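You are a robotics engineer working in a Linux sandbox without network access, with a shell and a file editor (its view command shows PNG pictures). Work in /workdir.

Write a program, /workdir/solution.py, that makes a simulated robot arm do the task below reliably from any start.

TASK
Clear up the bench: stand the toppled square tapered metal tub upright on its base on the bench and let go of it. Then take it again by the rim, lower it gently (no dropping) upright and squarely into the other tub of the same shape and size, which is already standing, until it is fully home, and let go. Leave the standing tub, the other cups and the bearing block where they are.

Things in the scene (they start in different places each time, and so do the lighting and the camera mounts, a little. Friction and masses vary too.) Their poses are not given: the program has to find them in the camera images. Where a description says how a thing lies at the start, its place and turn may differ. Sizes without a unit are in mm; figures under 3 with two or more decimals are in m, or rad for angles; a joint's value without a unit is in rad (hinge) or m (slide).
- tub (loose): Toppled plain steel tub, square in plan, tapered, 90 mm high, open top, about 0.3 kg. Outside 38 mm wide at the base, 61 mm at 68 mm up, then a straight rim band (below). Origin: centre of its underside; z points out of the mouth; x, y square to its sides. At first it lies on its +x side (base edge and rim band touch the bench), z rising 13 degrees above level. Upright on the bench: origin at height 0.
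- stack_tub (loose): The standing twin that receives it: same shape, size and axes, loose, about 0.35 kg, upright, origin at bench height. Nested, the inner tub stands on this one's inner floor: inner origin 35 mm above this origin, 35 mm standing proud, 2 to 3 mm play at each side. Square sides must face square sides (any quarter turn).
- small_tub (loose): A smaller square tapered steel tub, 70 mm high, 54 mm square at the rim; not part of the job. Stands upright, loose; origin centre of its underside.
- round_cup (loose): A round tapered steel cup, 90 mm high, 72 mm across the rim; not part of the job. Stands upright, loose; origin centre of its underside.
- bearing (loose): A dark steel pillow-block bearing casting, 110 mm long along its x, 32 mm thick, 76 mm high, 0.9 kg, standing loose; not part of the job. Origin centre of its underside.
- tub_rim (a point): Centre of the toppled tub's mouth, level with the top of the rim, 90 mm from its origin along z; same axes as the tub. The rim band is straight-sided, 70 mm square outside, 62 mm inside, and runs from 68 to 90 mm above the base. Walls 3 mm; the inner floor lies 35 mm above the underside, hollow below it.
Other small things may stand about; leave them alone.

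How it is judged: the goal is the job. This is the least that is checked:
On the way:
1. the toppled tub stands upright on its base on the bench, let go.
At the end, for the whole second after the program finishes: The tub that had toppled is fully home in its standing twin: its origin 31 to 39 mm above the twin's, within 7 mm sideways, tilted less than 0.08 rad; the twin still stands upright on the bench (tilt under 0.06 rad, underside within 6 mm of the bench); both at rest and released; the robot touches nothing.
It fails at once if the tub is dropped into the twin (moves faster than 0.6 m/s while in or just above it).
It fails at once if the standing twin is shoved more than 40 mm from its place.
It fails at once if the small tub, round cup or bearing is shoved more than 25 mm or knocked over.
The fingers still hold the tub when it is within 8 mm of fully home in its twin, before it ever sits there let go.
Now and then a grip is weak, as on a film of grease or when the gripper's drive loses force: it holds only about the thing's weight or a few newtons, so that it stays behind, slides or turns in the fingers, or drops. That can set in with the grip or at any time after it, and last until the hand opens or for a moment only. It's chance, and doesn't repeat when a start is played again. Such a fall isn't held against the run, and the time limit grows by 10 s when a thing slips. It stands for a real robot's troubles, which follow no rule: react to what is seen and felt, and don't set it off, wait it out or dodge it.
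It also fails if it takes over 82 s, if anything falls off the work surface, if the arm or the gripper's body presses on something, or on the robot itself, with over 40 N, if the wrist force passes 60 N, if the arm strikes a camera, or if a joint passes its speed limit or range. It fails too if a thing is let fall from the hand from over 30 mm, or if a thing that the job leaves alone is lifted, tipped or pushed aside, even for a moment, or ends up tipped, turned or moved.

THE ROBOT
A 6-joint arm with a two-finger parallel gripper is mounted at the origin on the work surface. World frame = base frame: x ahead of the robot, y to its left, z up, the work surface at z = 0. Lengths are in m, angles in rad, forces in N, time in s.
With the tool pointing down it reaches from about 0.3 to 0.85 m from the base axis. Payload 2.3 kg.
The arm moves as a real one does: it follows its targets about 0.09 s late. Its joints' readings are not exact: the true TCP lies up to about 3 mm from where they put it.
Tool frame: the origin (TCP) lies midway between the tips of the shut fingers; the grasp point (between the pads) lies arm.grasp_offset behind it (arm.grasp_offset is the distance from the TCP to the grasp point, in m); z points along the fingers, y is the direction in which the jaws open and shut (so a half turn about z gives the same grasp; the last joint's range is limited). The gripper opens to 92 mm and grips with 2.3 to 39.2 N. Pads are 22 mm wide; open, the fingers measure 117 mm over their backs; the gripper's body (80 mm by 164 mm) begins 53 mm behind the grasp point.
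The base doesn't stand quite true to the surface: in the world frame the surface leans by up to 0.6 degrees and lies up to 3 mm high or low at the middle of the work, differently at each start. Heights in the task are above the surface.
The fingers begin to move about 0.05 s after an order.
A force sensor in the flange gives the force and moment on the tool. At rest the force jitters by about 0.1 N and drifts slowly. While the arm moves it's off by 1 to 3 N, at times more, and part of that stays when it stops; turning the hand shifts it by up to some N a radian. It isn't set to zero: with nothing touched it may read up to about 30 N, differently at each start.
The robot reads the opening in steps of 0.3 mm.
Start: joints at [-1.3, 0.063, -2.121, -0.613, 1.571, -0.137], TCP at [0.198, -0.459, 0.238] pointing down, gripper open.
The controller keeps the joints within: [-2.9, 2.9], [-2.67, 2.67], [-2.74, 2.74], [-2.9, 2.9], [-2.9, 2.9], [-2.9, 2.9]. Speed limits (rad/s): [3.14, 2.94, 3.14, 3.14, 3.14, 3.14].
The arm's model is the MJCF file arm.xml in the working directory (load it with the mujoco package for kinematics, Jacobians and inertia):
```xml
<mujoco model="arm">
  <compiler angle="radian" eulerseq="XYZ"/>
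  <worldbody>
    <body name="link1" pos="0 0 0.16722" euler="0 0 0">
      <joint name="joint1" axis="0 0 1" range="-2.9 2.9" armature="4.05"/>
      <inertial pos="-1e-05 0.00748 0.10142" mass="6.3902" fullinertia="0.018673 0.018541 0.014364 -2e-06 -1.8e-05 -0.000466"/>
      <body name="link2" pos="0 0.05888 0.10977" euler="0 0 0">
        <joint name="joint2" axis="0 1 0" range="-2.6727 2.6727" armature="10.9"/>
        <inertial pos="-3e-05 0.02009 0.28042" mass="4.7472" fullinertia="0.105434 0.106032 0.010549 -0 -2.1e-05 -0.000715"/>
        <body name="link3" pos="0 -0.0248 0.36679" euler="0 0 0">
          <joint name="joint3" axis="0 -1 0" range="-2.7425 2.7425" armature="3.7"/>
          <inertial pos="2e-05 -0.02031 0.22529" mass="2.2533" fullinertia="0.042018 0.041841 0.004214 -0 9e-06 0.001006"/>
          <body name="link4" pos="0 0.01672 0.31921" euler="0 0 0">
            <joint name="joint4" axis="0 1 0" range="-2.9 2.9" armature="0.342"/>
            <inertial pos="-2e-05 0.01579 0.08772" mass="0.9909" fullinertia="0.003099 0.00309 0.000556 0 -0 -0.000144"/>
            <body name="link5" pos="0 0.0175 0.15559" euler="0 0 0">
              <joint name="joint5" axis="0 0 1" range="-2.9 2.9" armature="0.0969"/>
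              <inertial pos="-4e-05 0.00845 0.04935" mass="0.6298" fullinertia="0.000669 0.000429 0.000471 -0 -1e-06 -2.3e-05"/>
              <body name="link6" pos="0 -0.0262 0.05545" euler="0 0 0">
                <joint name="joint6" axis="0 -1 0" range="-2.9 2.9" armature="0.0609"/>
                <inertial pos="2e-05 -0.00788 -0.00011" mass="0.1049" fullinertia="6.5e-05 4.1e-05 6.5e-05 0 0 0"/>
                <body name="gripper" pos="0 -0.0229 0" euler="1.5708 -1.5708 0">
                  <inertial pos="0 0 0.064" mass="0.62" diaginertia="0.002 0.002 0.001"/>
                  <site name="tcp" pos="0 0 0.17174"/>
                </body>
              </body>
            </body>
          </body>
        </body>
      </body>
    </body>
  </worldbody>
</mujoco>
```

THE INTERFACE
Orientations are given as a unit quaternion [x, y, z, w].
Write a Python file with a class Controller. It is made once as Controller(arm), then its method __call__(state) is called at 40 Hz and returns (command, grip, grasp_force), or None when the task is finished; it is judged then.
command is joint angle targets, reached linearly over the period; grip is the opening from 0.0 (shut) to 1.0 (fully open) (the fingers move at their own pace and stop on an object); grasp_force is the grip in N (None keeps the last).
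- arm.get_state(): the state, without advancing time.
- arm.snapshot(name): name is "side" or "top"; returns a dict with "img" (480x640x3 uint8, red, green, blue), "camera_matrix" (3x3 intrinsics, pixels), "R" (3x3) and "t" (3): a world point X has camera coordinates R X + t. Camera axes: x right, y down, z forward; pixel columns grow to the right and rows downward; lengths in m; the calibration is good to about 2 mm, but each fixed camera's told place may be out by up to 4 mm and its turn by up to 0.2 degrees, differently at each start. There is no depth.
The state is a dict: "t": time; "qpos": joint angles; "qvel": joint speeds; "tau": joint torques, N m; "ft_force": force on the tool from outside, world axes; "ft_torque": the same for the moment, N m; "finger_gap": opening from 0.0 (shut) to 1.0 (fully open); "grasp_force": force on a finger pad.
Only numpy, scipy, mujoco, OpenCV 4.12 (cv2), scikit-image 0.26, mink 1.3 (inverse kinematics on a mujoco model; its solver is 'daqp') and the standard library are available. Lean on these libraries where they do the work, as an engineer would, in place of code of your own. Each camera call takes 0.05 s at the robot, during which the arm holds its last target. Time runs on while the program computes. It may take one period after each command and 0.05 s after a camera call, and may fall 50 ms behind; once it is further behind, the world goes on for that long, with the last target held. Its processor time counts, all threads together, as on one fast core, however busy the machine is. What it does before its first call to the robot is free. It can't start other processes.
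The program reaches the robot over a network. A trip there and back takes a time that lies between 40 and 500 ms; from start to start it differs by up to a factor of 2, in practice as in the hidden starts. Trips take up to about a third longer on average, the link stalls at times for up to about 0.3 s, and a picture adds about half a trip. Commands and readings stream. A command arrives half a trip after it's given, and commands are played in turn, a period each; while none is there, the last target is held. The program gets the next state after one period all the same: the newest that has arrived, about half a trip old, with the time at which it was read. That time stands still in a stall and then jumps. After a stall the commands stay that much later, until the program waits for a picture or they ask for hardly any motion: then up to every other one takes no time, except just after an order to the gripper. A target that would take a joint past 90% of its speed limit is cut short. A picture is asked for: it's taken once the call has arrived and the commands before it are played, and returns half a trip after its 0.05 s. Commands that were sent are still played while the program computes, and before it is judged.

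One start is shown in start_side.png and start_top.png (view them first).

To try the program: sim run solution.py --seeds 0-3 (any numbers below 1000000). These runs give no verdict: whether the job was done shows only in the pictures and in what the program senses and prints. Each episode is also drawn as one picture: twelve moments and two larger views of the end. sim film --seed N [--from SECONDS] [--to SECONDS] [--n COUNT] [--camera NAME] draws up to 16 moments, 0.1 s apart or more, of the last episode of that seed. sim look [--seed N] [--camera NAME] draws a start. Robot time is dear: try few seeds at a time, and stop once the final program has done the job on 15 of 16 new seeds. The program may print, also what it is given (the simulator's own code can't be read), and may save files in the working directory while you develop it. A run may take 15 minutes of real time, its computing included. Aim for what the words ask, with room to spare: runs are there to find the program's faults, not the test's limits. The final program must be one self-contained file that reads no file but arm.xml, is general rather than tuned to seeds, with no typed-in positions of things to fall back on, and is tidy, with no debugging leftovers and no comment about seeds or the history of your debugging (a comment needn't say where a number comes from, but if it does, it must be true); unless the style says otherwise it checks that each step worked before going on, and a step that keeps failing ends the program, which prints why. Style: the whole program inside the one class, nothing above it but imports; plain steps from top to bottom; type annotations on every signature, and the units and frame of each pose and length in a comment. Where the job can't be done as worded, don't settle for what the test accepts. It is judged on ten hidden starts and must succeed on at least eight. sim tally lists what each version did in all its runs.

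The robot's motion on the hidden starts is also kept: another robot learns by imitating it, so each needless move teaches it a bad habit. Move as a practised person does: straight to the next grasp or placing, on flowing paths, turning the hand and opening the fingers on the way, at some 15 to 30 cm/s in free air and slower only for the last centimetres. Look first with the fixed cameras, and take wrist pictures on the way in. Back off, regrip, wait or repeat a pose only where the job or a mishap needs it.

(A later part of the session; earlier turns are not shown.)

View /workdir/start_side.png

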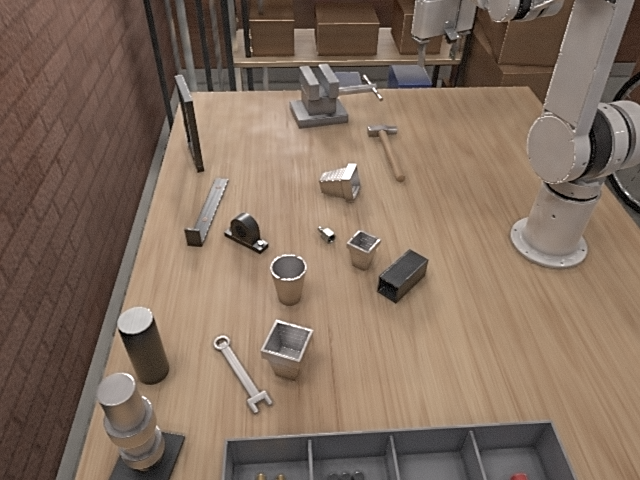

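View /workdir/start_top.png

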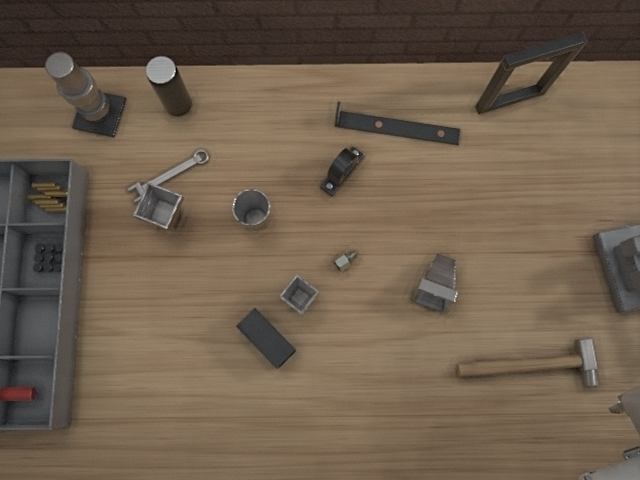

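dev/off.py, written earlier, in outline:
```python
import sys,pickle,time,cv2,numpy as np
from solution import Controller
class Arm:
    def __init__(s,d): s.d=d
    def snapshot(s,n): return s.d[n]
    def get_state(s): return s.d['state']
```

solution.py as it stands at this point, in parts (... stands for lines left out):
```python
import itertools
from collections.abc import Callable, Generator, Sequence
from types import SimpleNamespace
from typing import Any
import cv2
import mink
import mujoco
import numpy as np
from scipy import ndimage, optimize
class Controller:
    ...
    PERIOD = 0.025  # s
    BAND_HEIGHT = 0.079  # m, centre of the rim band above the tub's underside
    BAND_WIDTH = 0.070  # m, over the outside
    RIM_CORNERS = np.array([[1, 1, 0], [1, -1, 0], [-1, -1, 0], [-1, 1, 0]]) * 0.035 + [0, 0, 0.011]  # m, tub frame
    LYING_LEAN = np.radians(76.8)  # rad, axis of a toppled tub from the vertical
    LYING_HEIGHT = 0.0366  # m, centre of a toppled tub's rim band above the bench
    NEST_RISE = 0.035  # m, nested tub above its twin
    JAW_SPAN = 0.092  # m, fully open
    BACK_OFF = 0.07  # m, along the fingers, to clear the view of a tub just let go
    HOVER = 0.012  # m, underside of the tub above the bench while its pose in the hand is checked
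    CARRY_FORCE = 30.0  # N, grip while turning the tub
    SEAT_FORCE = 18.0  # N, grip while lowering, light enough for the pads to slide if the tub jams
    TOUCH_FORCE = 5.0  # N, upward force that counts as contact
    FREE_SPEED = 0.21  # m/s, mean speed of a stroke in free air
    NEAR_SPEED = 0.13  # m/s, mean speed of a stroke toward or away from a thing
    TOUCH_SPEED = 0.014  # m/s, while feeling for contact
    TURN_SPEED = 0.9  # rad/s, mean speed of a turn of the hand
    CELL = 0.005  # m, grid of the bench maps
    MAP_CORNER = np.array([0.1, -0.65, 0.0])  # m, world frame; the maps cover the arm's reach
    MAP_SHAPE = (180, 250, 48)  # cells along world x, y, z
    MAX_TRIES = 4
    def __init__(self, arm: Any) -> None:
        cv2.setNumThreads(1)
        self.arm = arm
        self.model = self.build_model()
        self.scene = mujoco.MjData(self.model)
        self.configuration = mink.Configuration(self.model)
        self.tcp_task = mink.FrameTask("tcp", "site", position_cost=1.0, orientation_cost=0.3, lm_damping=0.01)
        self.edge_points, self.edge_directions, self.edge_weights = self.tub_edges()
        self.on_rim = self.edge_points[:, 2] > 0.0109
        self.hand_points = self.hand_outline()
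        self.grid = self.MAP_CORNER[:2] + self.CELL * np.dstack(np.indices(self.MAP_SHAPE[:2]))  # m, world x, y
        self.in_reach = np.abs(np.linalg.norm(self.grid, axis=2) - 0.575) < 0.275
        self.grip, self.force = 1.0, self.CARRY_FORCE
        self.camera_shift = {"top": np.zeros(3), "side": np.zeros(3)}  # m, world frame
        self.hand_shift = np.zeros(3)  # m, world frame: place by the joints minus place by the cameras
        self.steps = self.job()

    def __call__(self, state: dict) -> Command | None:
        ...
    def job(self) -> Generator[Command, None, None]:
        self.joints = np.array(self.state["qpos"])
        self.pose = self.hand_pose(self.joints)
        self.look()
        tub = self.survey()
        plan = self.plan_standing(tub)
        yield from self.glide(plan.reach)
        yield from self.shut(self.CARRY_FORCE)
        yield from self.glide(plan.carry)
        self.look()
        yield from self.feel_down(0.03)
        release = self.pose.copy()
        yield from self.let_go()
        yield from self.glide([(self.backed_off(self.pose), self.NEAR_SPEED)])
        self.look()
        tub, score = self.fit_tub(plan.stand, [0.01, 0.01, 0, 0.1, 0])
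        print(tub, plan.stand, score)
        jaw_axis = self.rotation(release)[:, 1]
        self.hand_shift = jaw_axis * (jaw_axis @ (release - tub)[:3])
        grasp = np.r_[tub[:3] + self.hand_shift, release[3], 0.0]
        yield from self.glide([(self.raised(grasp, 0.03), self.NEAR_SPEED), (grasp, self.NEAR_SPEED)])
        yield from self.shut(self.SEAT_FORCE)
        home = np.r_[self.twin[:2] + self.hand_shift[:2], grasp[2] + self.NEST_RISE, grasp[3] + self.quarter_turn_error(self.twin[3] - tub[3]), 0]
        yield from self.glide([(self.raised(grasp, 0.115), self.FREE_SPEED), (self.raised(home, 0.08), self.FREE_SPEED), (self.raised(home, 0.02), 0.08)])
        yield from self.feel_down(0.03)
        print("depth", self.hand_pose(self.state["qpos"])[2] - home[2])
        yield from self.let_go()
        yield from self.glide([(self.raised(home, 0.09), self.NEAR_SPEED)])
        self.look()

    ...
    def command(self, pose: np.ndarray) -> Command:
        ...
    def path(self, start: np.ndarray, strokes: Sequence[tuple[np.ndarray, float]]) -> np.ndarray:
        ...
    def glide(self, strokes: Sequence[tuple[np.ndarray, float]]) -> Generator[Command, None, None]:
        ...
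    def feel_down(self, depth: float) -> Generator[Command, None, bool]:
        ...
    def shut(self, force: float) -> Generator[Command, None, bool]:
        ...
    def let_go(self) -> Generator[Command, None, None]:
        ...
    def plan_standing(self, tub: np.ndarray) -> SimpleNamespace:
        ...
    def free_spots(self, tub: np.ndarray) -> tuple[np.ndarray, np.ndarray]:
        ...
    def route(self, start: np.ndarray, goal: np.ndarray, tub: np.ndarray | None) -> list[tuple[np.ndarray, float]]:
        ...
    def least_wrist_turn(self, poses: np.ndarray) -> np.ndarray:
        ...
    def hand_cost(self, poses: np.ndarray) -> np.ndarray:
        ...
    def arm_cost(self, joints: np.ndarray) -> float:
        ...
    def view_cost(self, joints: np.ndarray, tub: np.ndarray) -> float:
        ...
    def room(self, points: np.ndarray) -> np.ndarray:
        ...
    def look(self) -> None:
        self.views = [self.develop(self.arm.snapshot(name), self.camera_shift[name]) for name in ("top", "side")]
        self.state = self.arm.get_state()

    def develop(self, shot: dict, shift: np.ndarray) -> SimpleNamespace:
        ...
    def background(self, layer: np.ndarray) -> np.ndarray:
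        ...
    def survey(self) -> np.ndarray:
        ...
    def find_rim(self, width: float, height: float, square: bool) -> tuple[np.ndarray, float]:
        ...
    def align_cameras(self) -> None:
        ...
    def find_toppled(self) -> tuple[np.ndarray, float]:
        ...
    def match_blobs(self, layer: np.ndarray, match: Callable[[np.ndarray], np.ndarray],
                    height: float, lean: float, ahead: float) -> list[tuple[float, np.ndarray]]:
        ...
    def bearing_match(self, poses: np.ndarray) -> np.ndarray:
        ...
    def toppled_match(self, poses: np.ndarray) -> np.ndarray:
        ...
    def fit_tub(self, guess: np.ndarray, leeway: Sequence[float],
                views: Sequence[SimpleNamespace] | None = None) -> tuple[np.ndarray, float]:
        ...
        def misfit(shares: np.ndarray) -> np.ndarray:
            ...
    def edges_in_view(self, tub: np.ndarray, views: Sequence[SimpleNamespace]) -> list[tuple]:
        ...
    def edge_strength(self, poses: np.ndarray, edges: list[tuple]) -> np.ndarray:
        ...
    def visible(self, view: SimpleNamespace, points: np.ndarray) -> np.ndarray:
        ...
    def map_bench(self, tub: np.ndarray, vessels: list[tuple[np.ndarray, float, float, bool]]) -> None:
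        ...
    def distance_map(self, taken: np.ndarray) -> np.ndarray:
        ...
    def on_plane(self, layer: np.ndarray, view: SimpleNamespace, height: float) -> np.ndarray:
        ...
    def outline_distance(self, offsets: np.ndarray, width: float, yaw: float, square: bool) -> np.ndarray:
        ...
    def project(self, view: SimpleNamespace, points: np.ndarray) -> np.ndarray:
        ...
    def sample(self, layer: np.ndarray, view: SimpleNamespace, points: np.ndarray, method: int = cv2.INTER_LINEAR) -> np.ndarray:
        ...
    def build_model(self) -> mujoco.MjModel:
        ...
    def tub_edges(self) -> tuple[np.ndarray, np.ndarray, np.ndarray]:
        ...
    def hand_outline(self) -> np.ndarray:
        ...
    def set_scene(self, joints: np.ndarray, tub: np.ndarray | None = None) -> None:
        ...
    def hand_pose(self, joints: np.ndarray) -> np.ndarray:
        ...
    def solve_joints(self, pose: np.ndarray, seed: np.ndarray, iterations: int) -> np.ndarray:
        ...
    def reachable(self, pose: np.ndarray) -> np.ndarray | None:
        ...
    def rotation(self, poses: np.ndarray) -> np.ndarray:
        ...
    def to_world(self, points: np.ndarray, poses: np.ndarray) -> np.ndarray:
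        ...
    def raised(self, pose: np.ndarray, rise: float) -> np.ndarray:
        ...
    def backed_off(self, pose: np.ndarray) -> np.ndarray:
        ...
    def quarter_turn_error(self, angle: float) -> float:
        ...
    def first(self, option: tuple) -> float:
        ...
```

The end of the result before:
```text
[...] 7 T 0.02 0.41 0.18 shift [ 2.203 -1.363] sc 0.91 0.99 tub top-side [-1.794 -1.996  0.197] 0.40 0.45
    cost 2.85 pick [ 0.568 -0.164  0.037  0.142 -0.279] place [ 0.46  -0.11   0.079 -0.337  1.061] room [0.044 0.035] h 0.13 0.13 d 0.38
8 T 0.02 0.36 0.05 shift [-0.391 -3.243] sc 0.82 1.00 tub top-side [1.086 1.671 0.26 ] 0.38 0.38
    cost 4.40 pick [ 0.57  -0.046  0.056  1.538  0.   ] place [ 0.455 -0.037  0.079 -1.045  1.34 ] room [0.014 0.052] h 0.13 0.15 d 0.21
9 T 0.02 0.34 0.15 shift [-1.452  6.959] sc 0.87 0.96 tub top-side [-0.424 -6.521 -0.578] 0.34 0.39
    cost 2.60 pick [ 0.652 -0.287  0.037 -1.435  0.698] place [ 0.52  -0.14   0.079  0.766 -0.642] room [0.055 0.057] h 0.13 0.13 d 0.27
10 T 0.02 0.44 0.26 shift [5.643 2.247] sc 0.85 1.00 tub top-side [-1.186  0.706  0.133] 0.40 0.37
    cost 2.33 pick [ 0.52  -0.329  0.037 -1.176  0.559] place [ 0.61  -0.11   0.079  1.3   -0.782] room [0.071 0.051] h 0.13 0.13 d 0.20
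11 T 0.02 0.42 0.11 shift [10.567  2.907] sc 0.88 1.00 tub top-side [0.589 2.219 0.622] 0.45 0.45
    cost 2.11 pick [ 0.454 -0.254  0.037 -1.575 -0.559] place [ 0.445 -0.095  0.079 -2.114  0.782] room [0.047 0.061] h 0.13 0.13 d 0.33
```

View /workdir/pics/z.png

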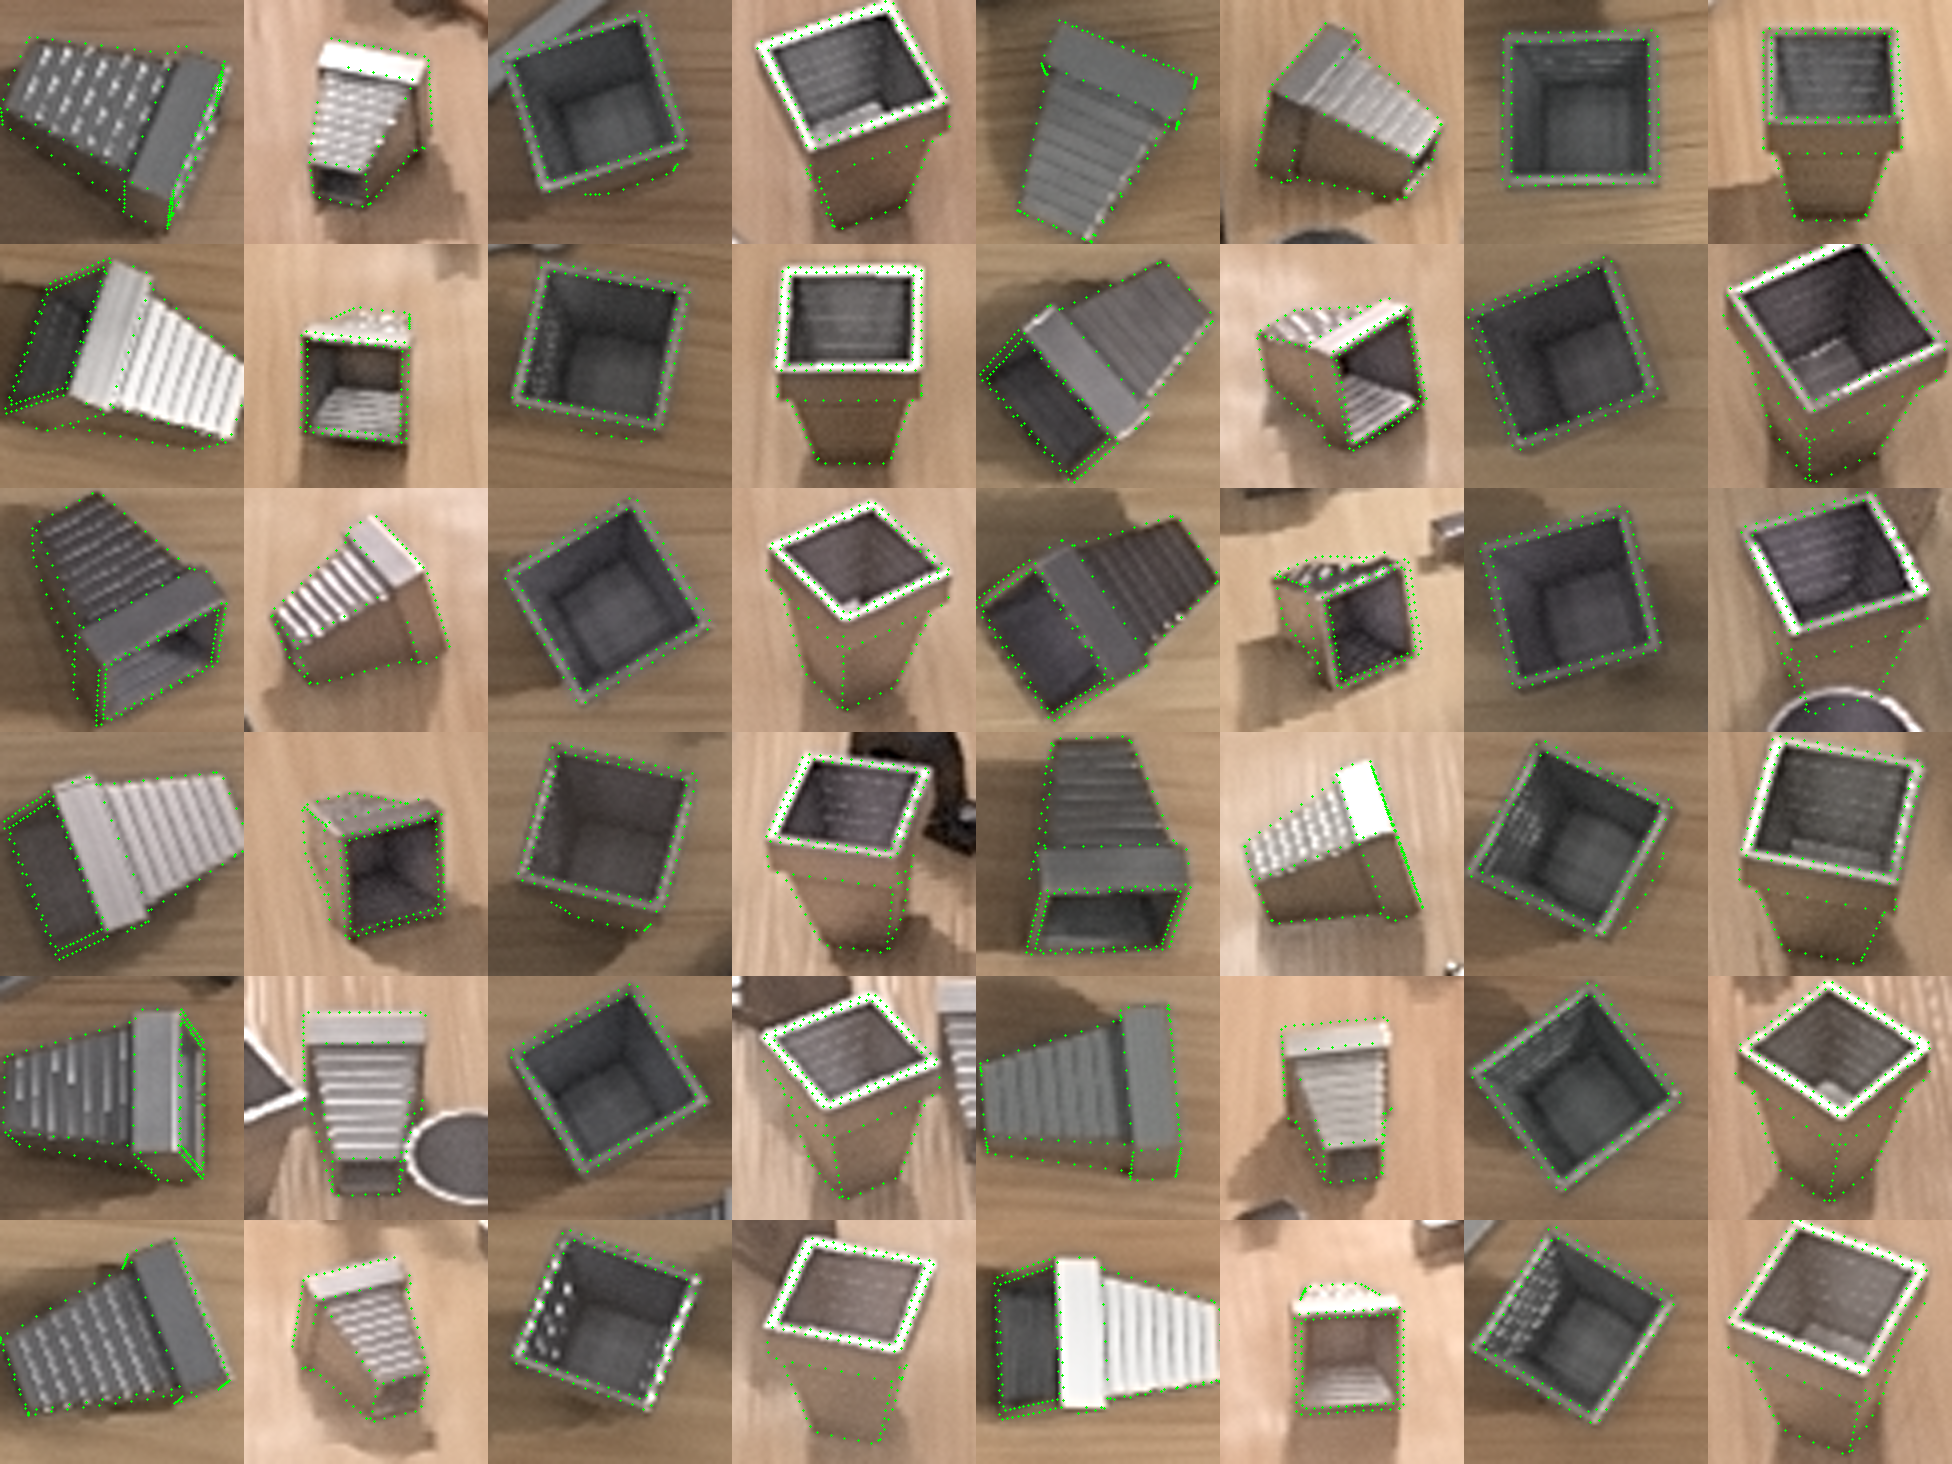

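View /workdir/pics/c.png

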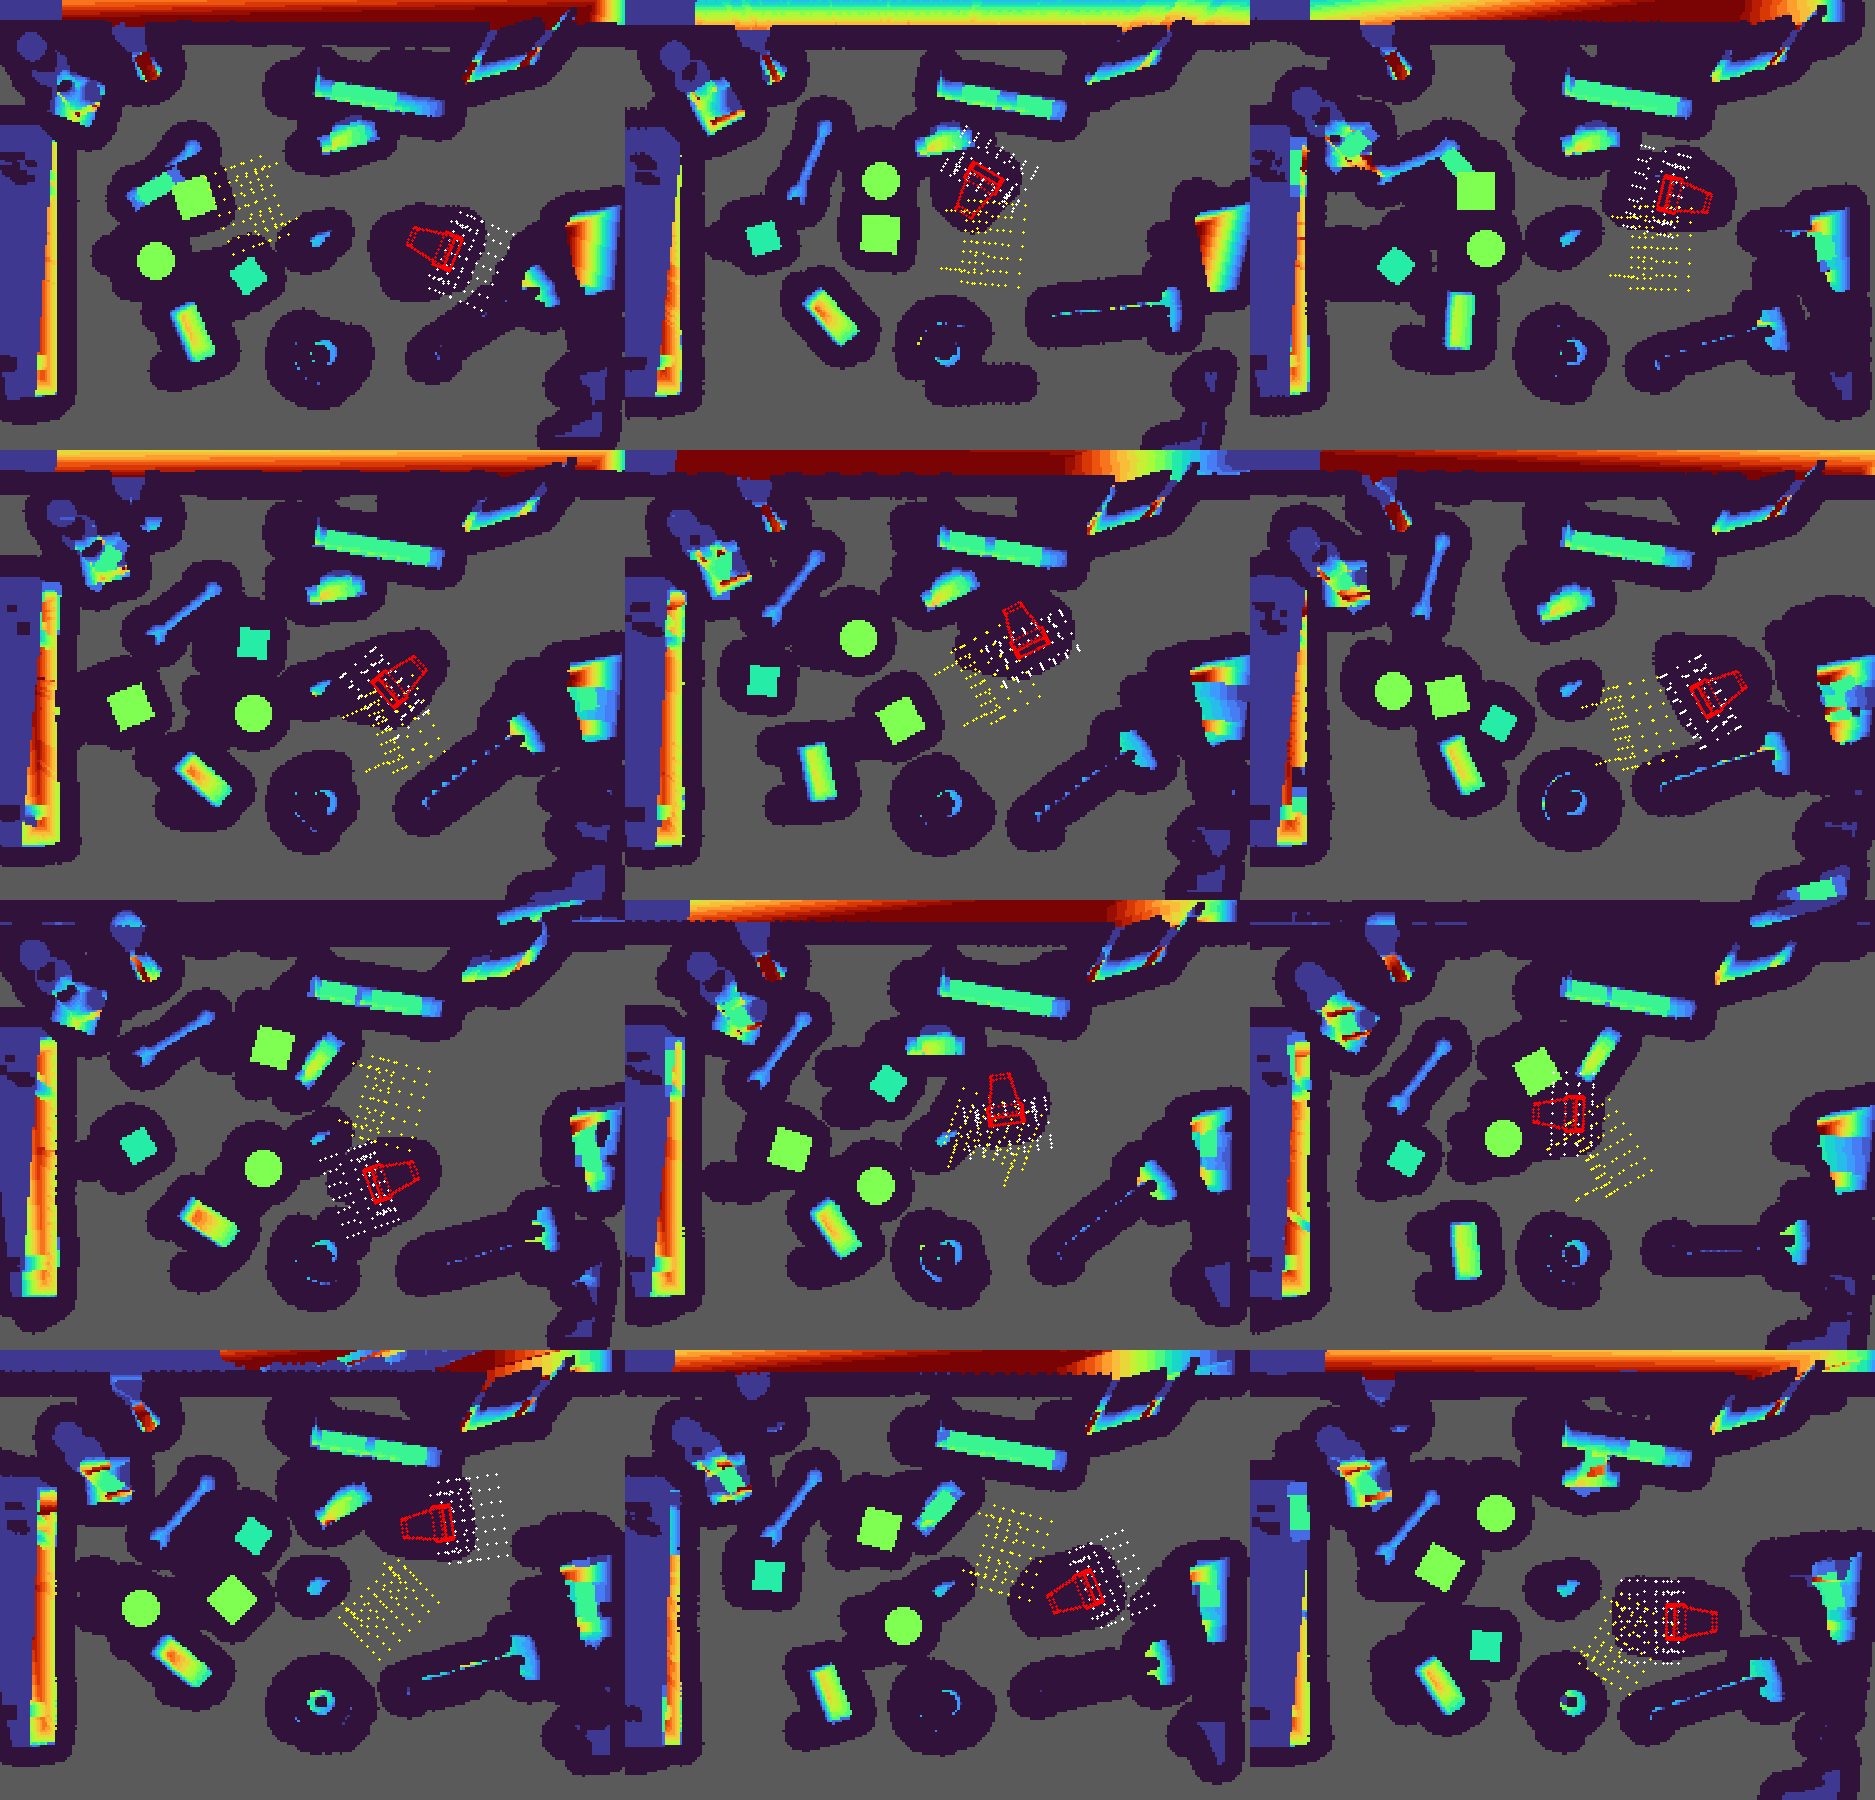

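```bash
cd /workdir; cat > dev/tail.py <<'E'


import pickle, hashlib, time
np.set_printoptions(precision=4, suppress=True, linewidth=200)
Base = Controller
class Spy:
    def __init__(s, arm, log): s.a, s.log, s.grasp_offset = arm, log, arm.grasp_offset
    def get_state(s): return s.a.get_state()
    def snapshot(s, n):
        r = s.a.snapshot(n); s.log['shots'].append((n, r, s.a.get_state(), len(s.log['rows']))); return r
class Controller(Base):
    def __init__(self, arm):
        self.log = dict(shots=[], rows=[], notes=[])
        super().__init__(Spy(arm, self.log))
    def __call__(self, state):
        t0 = time.process_time()
        try:
            out = super().__call__(state)
        except Exception:
            import traceback; traceback.print_exc(); out = None
        self.log['rows'].append((state, out, self.pose.copy(), time.process_time() - t0))
        if out is None:
            name = hashlib.md5(self.log['shots'][0][1]['R'].tobytes()).hexdigest()[:6]
            self.log['attrs'] = {k: v for k, v in vars(self).items() if k in ('twin', 'camera_shift', 'hand_shift')}
            pickle.dump(self.log, open(f'/workdir/data/r_{name}.pkl', 'wb')); print('log', name)
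        return out
E
cat > dev/run.sh <<'E'
cd /workdir; cat solution.py dev/tail.py $2 > dev/logged.py; sim run dev/logged.py --seeds $1 | tee dev/out.txt
python - <<'P'
import re,os
t=open('/workdir/dev/out.txt').read()
for b in re.split(r'(?m)^seed ',t)[1:]:
    m=re.search(r'log (\w+)',b)
    if m: os.replace(f'/workdir/data/r_{m[1]}.pkl',f'/workdir/data/run{b.split(":")[0]}.pkl')
P
E
cat > dev/plot.py <<'E'
import sys,pickle,numpy as np,cv2
sys.path.insert(0,'dev'); from off import *
L=pickle.load(open(f'data/run{sys.argv[1]}.pkl','rb')); c=Controller(Arm({}))
a,b=float(sys.argv[2]),float(sys.argv[3]); k=int(sys.argv[4]) if len(sys.argv)>4 else 1
s0=L['rows'][0][0]
np.set_printoptions(precision=1,suppress=True,linewidth=200,sign=' ',floatmode='fixed')
for i,(s,o,p,dt) in enumerate(L['rows']):
    if a<=s['t']<=b and i%k==0:
        h=c.hand_pose(s['qpos'])
        print('%.3f'%s['t'],'cmd',p[:3]*1e3,'err',(h-p)[:3]*1e3,'F',s['ft_force']-s0['ft_force'],'M',(s['ft_torque']-s0['ft_torque'])*100,'gap %.1f gf %.1f'%(s['finger_gap']*92,s['grasp_force']),o and o[1:],'%.0fms'%(dt*1e3))
E
bash dev/run.sh 2-3
```

```text
seed 2: ran (18.72 s, 0.64 s of it while the program computed)
  peaks (forces smoothed over 0.04 s; joint_speed as a share of its limit): {'wrist_N': 20.5, 'joint_speed': 0.73}
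  printed:
    [ 0.5079 -0.1343  0.079  -1.6098  0.    ] [ 0.505  -0.14    0.079  -1.6116  0.    ] 0.4668730574546962
    depth 0.004039302542796455
    log ab9705
seed 3: ran (19.27 s, 0.28 s of it while the program computed)
  peaks (forces smoothed over 0.04 s; joint_speed as a share of its limit): {'wrist_N': 24.28, 'joint_speed': 0.83}
  printed:
    [ 0.4126 -0.1199  0.079  -1.1716  0.    ] [ 0.415  -0.125   0.079  -1.1691  0.    ] 0.4956254431246917
    depth 0.004596173949070706
    log 5291f3
seed 2 drawn, picture: /workdir/pics/film_14_2.png
seed 3 drawn, picture: /workdir/pics/film_14_3.png
2 run
```

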